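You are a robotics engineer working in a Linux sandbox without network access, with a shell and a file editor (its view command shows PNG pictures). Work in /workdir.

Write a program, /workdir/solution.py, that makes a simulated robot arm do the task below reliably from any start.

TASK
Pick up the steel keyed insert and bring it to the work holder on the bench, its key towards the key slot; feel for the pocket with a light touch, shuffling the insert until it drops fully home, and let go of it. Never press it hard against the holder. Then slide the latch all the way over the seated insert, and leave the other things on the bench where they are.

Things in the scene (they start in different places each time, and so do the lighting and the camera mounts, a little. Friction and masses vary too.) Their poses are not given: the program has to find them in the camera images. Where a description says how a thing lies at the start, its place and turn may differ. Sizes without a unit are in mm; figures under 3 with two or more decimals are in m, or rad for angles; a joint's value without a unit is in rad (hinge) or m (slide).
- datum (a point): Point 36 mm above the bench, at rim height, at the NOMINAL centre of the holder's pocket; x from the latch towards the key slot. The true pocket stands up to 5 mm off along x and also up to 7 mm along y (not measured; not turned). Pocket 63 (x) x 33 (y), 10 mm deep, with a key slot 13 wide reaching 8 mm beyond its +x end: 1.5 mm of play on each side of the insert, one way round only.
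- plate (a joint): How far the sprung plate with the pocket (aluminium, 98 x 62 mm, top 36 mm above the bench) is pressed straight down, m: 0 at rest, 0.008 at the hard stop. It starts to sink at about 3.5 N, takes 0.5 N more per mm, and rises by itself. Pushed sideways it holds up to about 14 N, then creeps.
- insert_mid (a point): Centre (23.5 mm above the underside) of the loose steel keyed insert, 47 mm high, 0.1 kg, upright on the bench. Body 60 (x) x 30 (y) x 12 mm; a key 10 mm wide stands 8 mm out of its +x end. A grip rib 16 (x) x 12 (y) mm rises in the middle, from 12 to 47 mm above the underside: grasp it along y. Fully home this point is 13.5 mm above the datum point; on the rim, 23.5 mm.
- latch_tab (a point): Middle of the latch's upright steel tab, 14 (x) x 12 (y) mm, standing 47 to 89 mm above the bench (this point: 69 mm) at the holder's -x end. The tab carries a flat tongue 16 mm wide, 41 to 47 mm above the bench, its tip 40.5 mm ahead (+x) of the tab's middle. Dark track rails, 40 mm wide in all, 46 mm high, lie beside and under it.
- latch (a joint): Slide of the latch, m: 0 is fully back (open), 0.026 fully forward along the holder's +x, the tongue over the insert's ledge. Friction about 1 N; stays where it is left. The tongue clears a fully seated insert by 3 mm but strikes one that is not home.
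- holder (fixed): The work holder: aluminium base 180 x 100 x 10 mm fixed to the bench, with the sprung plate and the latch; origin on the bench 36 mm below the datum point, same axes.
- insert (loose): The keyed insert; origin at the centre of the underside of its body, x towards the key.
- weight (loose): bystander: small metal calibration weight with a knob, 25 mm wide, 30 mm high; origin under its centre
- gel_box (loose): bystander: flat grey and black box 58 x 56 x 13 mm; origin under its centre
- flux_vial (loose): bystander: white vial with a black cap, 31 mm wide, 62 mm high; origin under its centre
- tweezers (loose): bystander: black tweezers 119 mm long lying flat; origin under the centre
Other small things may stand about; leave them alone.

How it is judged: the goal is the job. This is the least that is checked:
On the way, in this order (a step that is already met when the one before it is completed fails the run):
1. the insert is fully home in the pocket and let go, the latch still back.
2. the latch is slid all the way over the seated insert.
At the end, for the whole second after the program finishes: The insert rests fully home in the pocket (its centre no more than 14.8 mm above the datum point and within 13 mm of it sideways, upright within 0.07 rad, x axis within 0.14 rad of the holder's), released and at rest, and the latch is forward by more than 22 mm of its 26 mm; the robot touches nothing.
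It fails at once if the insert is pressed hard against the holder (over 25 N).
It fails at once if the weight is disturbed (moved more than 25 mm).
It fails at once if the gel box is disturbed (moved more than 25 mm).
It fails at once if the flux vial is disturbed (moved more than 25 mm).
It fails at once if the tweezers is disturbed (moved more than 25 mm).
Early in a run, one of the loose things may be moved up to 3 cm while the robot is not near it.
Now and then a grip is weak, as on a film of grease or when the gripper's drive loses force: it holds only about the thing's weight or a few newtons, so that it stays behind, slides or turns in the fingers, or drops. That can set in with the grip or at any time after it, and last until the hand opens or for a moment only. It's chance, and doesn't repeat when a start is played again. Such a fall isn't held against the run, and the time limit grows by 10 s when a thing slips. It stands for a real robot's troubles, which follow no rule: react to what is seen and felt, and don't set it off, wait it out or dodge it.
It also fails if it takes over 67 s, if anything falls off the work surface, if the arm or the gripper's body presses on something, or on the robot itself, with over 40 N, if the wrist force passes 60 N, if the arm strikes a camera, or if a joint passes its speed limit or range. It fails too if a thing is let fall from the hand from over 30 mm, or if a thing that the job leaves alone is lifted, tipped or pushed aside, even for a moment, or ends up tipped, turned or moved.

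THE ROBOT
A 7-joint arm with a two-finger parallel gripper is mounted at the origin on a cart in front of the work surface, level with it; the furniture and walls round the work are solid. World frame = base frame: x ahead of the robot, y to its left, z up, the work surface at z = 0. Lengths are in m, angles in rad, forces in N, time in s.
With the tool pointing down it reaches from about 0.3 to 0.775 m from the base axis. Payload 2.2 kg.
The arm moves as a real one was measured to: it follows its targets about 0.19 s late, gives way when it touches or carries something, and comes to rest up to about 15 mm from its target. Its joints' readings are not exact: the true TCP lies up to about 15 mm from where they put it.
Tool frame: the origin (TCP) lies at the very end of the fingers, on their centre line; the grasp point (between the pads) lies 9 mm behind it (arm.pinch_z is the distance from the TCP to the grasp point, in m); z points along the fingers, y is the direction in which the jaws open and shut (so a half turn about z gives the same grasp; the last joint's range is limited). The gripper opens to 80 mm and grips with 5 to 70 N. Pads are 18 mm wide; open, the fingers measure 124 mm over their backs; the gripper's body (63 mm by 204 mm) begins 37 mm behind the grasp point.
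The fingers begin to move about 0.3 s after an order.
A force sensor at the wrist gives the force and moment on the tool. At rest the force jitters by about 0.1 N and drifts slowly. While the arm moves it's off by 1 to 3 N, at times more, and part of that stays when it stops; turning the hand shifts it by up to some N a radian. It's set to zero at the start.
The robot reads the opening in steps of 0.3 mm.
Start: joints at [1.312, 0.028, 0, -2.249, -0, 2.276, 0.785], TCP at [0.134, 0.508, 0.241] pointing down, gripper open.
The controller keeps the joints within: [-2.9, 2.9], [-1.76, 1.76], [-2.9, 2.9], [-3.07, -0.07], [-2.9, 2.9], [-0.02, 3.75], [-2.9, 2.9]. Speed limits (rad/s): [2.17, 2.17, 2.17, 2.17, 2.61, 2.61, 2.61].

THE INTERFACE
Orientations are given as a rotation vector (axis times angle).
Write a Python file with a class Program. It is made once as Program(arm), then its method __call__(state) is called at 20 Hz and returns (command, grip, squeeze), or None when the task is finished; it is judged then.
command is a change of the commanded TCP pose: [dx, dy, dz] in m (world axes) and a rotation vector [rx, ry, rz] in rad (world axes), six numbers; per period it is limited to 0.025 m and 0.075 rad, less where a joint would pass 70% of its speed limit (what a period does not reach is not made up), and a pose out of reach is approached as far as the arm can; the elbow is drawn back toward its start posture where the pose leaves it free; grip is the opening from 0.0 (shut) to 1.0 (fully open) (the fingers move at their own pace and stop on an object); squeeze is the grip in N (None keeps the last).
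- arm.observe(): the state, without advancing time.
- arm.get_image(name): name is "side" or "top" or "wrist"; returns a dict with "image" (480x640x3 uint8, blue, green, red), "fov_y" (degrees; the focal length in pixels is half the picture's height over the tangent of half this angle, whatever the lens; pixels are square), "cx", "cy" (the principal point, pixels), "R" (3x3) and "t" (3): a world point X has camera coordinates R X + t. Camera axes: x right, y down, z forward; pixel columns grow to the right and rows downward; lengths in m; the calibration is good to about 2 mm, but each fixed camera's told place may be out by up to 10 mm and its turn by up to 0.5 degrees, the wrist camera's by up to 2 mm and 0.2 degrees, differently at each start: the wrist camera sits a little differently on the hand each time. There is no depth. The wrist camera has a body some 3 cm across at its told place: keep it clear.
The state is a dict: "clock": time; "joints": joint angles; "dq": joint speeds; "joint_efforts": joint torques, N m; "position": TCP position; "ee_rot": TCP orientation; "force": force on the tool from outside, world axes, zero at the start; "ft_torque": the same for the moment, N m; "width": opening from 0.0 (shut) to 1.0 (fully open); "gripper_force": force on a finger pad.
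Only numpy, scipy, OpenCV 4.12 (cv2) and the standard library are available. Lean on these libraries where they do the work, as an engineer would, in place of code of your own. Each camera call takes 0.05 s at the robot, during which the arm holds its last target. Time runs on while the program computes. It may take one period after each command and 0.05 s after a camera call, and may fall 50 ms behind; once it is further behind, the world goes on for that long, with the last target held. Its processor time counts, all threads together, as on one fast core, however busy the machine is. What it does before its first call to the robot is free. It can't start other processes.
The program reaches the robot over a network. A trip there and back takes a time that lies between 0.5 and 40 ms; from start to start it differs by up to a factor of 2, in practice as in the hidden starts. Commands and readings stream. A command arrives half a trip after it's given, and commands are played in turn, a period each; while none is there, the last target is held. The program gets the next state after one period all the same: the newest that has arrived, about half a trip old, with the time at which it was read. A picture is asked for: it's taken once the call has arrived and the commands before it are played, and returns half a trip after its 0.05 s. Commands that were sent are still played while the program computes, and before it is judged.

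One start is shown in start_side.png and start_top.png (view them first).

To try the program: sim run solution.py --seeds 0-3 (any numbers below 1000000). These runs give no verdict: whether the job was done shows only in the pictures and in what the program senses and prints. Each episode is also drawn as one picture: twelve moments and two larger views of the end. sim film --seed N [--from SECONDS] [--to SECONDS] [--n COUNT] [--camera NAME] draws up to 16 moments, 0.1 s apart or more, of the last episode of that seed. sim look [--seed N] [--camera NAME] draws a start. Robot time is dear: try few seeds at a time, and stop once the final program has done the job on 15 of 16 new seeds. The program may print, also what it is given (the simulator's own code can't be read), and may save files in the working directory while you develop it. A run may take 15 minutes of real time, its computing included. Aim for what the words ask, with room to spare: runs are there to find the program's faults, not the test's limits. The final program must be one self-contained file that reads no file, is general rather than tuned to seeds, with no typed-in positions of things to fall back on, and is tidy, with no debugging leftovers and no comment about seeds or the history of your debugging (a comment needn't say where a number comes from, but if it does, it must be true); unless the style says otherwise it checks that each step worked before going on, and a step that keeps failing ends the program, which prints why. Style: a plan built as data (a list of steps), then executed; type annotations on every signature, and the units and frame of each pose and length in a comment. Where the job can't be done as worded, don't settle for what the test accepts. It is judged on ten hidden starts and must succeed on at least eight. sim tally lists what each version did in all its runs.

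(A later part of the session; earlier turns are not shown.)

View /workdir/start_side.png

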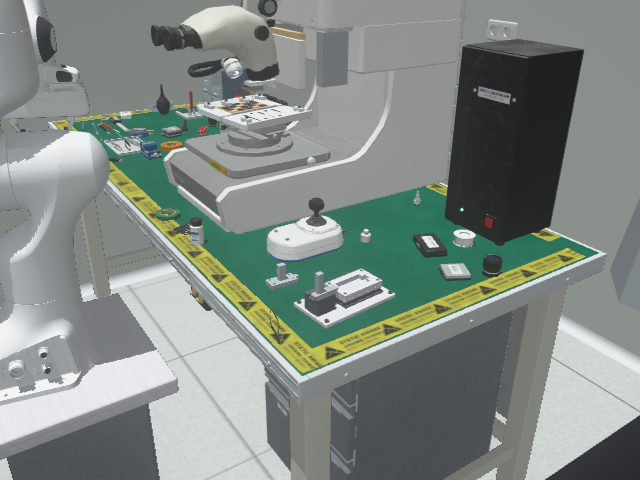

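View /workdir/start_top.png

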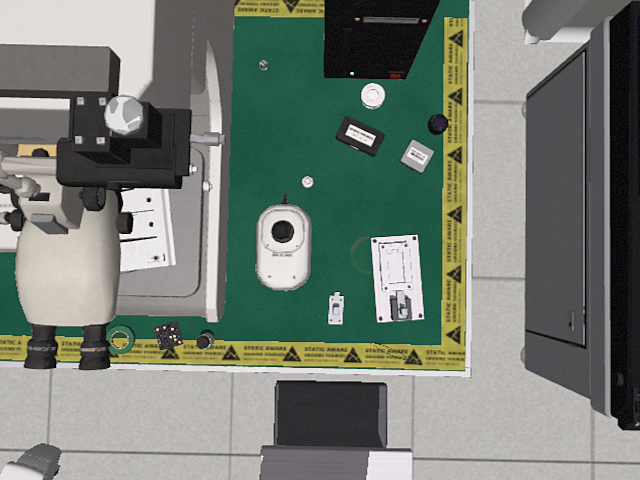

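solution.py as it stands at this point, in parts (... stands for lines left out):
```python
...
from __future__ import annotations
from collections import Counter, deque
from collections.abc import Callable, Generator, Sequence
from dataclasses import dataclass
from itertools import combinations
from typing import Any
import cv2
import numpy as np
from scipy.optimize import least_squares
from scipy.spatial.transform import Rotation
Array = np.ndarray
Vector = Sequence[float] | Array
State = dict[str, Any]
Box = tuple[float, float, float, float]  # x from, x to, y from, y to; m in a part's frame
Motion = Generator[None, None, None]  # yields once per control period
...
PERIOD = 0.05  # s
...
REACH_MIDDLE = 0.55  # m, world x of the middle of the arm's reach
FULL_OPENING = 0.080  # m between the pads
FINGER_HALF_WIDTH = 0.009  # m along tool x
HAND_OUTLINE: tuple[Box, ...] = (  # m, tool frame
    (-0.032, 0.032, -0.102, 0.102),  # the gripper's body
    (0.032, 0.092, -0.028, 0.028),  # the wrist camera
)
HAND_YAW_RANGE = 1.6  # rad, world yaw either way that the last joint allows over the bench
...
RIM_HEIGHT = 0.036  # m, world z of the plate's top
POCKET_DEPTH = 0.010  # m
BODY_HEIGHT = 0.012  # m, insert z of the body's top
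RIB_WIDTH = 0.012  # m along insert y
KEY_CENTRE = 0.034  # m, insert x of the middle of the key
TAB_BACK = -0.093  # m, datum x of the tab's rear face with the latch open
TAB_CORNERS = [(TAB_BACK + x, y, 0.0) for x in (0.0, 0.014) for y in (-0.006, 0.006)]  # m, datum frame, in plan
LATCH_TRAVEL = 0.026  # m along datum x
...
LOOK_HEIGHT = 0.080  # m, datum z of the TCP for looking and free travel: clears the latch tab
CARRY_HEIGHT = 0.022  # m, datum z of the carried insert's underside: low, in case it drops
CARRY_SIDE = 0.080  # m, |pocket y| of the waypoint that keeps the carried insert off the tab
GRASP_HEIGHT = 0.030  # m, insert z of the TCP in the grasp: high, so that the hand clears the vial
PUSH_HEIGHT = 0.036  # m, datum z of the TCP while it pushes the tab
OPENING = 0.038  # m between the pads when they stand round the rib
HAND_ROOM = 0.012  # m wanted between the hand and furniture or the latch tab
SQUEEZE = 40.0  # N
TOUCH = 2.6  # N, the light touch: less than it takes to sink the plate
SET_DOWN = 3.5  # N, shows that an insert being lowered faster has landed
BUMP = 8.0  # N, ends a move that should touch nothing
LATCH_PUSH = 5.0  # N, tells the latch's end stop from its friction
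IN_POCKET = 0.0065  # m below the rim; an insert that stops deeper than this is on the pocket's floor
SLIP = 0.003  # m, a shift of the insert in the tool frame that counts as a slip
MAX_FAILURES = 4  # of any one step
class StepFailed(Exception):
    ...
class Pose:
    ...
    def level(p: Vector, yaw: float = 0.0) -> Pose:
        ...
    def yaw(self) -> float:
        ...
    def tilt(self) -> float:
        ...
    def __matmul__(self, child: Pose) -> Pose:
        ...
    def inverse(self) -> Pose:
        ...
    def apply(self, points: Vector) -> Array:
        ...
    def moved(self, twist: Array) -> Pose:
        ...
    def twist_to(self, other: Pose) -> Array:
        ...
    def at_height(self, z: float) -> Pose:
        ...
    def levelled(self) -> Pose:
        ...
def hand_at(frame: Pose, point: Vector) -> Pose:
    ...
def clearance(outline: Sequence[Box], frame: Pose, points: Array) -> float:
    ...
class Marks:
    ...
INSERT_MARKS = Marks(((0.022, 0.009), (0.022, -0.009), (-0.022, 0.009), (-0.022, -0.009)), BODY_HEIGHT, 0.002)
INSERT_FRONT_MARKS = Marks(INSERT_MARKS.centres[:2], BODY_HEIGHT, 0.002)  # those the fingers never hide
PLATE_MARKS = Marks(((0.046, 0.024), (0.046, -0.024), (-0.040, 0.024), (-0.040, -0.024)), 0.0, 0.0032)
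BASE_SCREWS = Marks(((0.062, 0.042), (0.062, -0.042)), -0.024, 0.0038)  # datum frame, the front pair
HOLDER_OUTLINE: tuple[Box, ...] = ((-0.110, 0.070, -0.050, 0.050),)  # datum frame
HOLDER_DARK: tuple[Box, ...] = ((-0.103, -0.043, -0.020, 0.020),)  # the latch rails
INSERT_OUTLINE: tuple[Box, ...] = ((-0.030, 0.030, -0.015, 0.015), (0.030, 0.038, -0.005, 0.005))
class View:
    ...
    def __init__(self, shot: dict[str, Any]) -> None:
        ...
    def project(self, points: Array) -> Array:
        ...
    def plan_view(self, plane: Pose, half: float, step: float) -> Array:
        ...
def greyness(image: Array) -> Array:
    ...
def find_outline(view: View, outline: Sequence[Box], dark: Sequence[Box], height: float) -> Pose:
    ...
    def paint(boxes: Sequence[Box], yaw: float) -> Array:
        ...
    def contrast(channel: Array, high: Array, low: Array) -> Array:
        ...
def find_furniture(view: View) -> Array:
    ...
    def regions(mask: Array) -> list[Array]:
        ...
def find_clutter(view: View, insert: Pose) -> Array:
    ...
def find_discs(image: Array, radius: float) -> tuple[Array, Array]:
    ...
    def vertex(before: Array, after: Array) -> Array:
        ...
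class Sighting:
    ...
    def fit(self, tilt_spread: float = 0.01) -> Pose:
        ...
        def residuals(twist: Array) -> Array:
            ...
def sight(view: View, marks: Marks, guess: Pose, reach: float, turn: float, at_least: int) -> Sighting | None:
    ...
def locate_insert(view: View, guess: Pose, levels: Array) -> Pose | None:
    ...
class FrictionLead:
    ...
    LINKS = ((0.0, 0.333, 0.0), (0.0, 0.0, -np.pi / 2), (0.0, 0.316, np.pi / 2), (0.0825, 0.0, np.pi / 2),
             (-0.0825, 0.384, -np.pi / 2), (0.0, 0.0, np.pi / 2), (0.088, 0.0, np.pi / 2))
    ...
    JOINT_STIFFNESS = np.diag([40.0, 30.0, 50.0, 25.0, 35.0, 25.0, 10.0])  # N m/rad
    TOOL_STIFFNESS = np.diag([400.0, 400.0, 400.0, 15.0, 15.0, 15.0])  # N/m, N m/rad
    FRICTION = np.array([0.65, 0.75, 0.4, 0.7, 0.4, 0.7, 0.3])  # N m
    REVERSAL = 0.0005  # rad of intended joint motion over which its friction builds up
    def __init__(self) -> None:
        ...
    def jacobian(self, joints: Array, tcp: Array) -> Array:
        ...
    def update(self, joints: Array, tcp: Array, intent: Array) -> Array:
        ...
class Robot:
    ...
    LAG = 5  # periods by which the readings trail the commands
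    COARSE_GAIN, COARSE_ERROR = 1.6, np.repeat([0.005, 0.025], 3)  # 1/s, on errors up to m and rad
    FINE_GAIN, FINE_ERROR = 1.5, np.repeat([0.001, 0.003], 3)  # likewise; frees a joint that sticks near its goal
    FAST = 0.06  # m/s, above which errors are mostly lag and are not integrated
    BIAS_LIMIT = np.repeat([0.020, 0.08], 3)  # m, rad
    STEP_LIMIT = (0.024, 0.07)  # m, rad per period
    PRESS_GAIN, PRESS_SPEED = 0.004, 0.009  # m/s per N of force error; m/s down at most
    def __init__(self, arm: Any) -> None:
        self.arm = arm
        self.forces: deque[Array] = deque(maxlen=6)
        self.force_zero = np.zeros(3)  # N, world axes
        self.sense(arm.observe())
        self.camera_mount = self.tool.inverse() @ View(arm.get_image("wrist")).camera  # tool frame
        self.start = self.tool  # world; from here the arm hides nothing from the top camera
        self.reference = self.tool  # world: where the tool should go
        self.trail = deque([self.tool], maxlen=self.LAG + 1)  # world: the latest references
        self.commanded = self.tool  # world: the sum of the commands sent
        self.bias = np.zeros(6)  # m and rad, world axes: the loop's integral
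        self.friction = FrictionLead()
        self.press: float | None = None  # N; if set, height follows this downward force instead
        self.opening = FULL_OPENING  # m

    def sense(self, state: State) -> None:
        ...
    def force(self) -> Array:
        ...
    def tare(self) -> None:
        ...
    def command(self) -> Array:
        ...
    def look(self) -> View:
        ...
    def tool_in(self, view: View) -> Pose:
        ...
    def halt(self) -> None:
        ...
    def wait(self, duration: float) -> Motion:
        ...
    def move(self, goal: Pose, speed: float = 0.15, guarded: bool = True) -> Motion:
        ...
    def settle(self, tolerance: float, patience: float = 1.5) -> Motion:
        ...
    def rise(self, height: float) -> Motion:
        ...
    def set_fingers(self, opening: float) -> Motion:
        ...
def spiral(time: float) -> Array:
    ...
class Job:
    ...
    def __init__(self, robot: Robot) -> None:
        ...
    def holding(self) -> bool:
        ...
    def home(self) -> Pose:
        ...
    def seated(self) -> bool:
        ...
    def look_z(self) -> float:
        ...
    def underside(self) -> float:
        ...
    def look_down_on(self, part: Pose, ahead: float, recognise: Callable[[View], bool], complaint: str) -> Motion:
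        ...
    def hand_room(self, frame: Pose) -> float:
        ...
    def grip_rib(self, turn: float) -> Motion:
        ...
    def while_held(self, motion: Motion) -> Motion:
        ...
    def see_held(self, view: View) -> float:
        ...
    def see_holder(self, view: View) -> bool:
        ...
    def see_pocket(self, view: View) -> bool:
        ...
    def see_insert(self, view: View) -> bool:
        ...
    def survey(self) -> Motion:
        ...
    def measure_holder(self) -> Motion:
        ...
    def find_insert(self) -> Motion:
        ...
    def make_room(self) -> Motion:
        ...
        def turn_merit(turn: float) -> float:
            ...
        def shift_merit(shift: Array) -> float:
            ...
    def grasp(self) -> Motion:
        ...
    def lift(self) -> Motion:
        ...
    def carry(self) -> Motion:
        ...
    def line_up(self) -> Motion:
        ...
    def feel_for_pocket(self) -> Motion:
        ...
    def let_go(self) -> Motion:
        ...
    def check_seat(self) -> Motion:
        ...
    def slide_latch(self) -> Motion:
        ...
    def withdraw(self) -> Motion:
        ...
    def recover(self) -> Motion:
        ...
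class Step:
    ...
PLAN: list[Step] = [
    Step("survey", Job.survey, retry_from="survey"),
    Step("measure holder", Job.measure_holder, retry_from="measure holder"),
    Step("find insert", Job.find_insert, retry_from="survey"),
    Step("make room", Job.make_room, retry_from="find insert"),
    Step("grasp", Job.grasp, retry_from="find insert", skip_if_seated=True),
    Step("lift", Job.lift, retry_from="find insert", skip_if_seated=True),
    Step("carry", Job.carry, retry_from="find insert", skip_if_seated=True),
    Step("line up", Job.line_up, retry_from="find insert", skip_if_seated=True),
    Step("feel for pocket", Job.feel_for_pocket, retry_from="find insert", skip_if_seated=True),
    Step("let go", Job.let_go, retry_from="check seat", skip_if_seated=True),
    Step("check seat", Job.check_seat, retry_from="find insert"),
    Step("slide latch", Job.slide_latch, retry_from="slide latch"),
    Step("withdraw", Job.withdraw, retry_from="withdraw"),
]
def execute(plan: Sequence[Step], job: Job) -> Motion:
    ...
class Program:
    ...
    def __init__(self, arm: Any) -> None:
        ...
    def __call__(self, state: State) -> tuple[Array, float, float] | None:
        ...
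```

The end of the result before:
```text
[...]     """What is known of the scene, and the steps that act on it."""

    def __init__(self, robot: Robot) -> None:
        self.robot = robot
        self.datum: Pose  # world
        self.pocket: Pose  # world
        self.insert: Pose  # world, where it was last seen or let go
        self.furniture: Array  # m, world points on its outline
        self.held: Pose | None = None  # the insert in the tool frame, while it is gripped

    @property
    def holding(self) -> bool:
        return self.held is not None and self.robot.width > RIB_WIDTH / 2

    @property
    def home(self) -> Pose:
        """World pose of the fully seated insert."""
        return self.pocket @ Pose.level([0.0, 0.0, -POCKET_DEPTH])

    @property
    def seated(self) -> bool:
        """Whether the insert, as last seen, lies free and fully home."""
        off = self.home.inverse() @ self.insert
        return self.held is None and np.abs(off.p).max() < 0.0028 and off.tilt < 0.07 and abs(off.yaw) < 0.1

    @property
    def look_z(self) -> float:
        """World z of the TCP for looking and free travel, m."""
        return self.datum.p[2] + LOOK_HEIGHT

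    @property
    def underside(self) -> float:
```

```bash
cd /workdir; sed -i 's/from here the arm hides nothing from the top camera/from here the arm hides none of the job from the top camera/' solution.py; awk 'length>120' solution.py; sim run solution.py --seeds 2000-2007 | grep -v -e drawn -e printed:
```

```text
seed 2000: ran (33.45 s, 0.25 s of it while the program computed)
  peaks (forces smoothed over 0.04 s; joint_speed as a share of its limit): {'wrist_N': 7.62, 'joint_speed': 0.5}
    'check seat' failed: the insert is not in view on the holder
    Done: the insert is home and the latch is over it
seed 2001: ran (28.3 s, 0.19 s of it while the program computed)
  peaks (forces smoothed over 0.04 s; joint_speed as a share of its limit): {'wrist_N': 6.75, 'joint_speed': 0.42}
    Done: the insert is home and the latch is over it
seed 2002: ran (36.94 s, 0.28 s of it while the program computed)
  peaks (forces smoothed over 0.04 s; joint_speed as a share of its limit): {'wrist_N': 7.39, 'joint_speed': 0.31}
    'carry' failed: the insert slipped out of the fingers
    Done: the insert is home and the latch is over it
seed 2003: ran (30.37 s, 0.15 s of it while the program computed)
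  peaks (forces smoothed over 0.04 s; joint_speed as a share of its limit): {'wrist_N': 6.87, 'joint_speed': 0.59}
    Done: the insert is home and the latch is over it
seed 2004: ran (28.32 s, 0.35 s of it while the program computed)
  peaks (forces smoothed over 0.04 s; joint_speed as a share of its limit): {'wrist_N': 6.94, 'joint_speed': 0.42}
    Done: the insert is home and the latch is over it
seed 2005: ran (27.61 s, 0.28 s of it while the program computed)
  peaks (forces smoothed over 0.04 s; joint_speed as a share of its limit): {'wrist_N': 7.02, 'joint_speed': 0.38}
    Done: the insert is home and the latch is over it
seed 2006: ran (39.88 s, 0.67 s of it while the program computed)
  peaks (forces smoothed over 0.04 s; joint_speed as a share of its limit): {'wrist_N': 7.34, 'joint_speed': 0.38}
    Done: the insert is home and the latch is over it
seed 2007: ran (28.38 s, 0.14 s of it while the program computed)
  peaks (forces smoothed over 0.04 s; joint_speed as a share of its limit): {'wrist_N': 6.95, 'joint_speed': 0.37}
    Done: the insert is home and the latch is over it
8 run
```

```bash
cd /workdir; sim film --seed 2000 --from 19 --to 27 --n 12 --camera wrist; cp $(ls -t pics/part* | head -1) m2.png; cat > ends.py <<'E'
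import cv2,glob,sys,os,numpy as np
o=[]
for s in range(int(sys.argv[1]),int(sys.argv[1])+8):
    f=max(glob.glob(f'pics/film_*_{s}.png'),key=os.path.getmtime);i=cv2.imread(f);e=np.hstack([i[675:1025,200:440],i[775:1125-0,740:1050]]);cv2.putText(e,str(s),(5,20),0,.7,(0,0,255),2);o.append(e)
cv2.imwrite('m.png',np.vstack([np.hstack(o[:4]),np.hstack(o[4:])]))
E
python3 ends.py 2000
```

View /workdir/m.png

View /workdir/m2.png

```text
picture: /workdir/pics/part_3_2000.png
```

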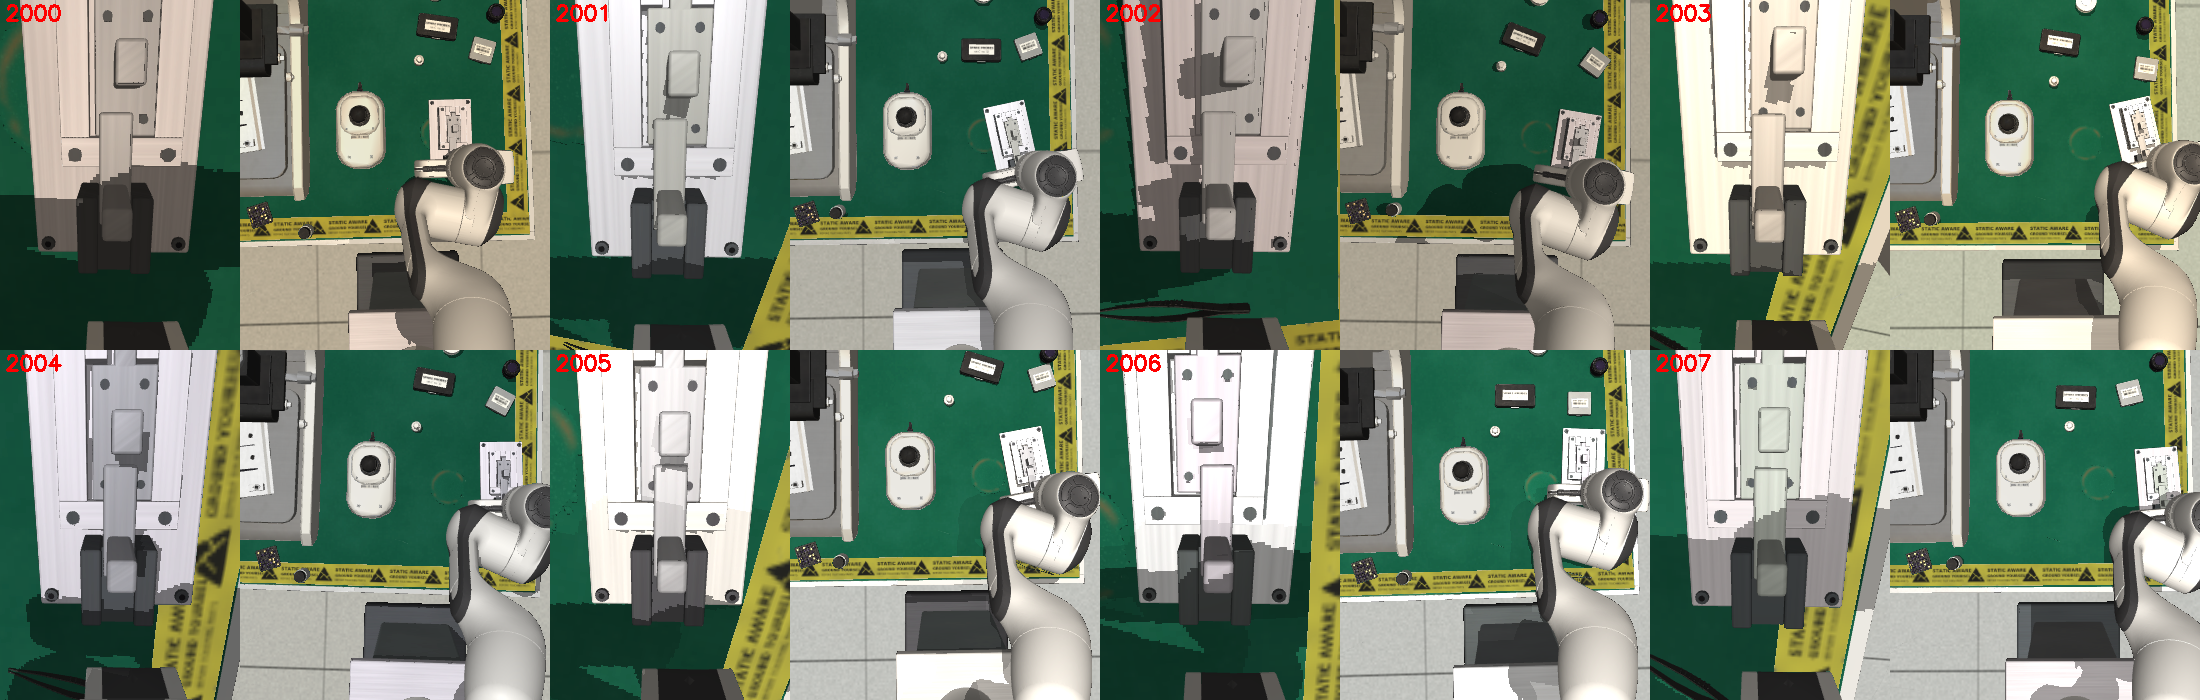

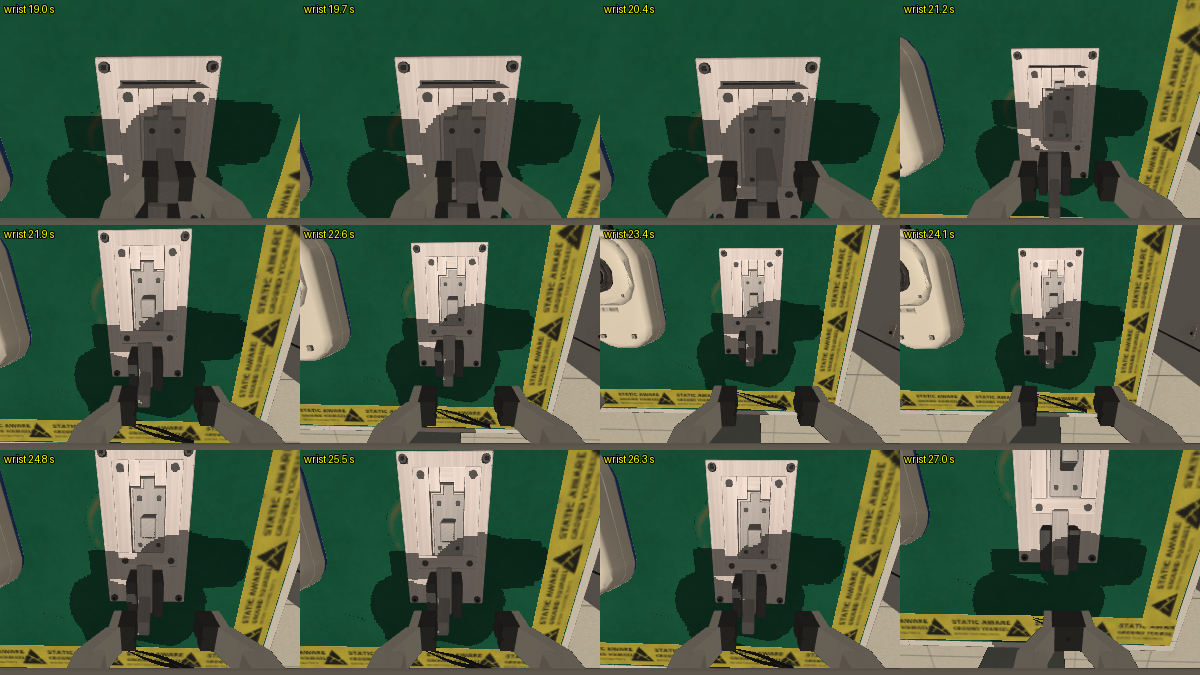

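```bash
cd /workdir; sim run solution.py --seeds 2008-2015 | grep -v -e drawn -e printed:; python3 ends.py 2008; sim tally | tail -8
```

View /workdir/m.png

```text
seed 2008: ran (29.33 s, 0.27 s of it while the program computed)
  peaks (forces smoothed over 0.04 s; joint_speed as a share of its limit): {'wrist_N': 7.04, 'joint_speed': 0.45}
    Done: the insert is home and the latch is over it
seed 2009: ran (30.04 s, 0.23 s of it while the program computed)
  peaks (forces smoothed over 0.04 s; joint_speed as a share of its limit): {'wrist_N': 7.49, 'joint_speed': 0.38}
    Done: the insert is home and the latch is over it
seed 2010: ran (27.69 s, 0.24 s of it while the program computed)
  peaks (forces smoothed over 0.04 s; joint_speed as a share of its limit): {'wrist_N': 7.9, 'joint_speed': 0.29}
    Done: the insert is home and the latch is over it
seed 2011: ran (27.92 s, 0.12 s of it while the program computed)
  peaks (forces smoothed over 0.04 s; joint_speed as a share of its limit): {'wrist_N': 8.06, 'joint_speed': 0.36}
    Done: the insert is home and the latch is over it
seed 2012: ran (29.38 s, 0.12 s of it while the program computed)
  peaks (forces smoothed over 0.04 s; joint_speed as a share of its limit): {'wrist_N': 7.22, 'joint_speed': 0.41}
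    Done: the insert is home and the latch is over it
seed 2013: ran (29.74 s, 0.18 s of it while the program computed)
  peaks (forces smoothed over 0.04 s; joint_speed as a share of its limit): {'wrist_N': 6.59, 'joint_speed': 0.47}
    Done: the insert is home and the latch is over it
seed 2014: ran (28.77 s, 0.21 s of it while the program computed)
  peaks (forces smoothed over 0.04 s; joint_speed as a share of its limit): {'wrist_N': 7.89, 'joint_speed': 0.39}
    Done: the insert is home and the latch is over it
seed 2015: ran (29.44 s, 0.23 s of it while the program computed)
  peaks (forces smoothed over 0.04 s; joint_speed as a share of its limit): {'wrist_N': 5.06, 'joint_speed': 0.38}
    Done: the insert is home and the latch is over it
8 run
version 13, dev.py: 1 runs, on seeds 15; peak wrist force 8 N, highest fall 0 mm, largest shift of a thing to be left alone 0 mm
version 14, dev.py: 2 runs, on seeds 11,39; peak wrist force 8 N, highest fall 0 mm, largest shift of a thing to be left alone 0 mm
version 15, dev.py: 1 runs, on seeds 16; peak wrist force 7 N, highest fall 0 mm, largest shift of a thing to be left alone 0 mm
version 16, dev17.py: 1 runs, on seeds 17; peak wrist force 7 N, highest fall 42 mm, largest shift of a thing to be left alone 0 mm
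version 17, dev18.py: 1 runs, on seeds 18; peak wrist force 8 N, highest fall 18 mm, largest shift of a thing to be left alone 0 mm
version 18, solution.py: 8 runs, on seeds 1000-1007; peak wrist force 16 N, highest fall 0 mm, largest shift of a thing to be left alone 0 mm
version 19, dev.py: 3 runs, on seeds 11,18,1005; peak wrist force 8 N, highest fall 1 mm, largest shift of a thing to be left alone 0 mm
version 20, solution.py as it stands: 16 runs, on seeds 2000-2015; peak wrist force 8 N, highest fall 22 mm, largest shift of a thing to be left alone 0 mm
```

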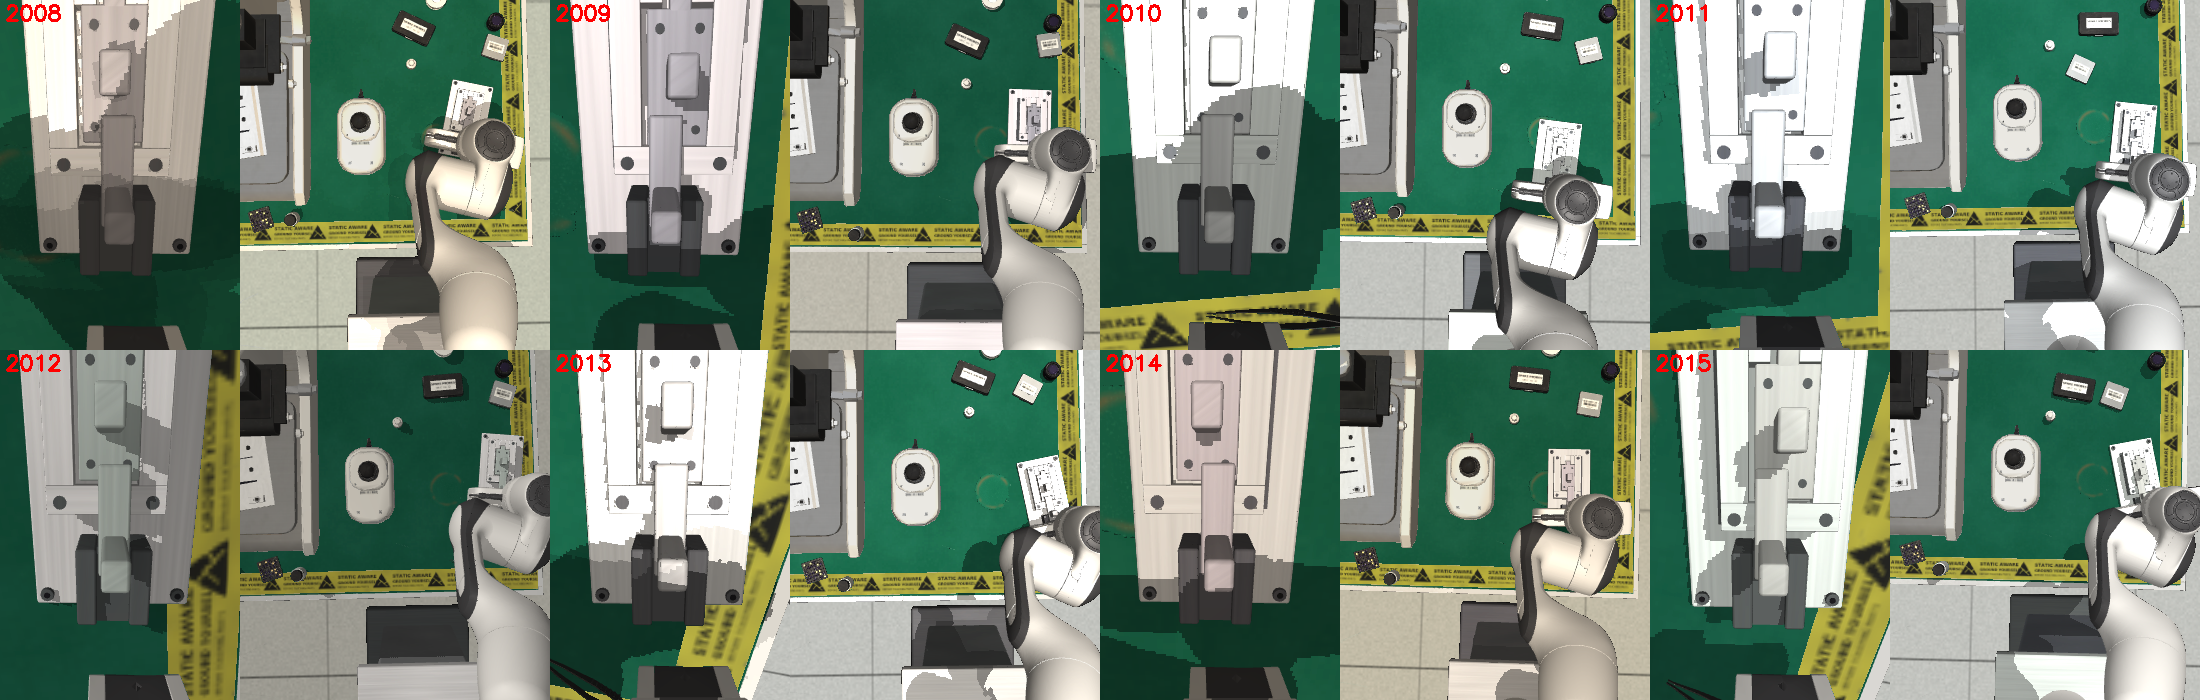

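```bash
cd /workdir; rm -rf d __pycache__ pr m*.png; find . -maxdepth 1 -name '*.py' ! -name solution.py -delete; ls; sim tally | tail -1
```

```text
pics
solution.py
start_side.png
start_top.png
version 20, solution.py as it stands: 16 runs, on seeds 2000-2015; peak wrist force 8 N, highest fall 22 mm, largest shift of a thing to be left alone 0 mm
```

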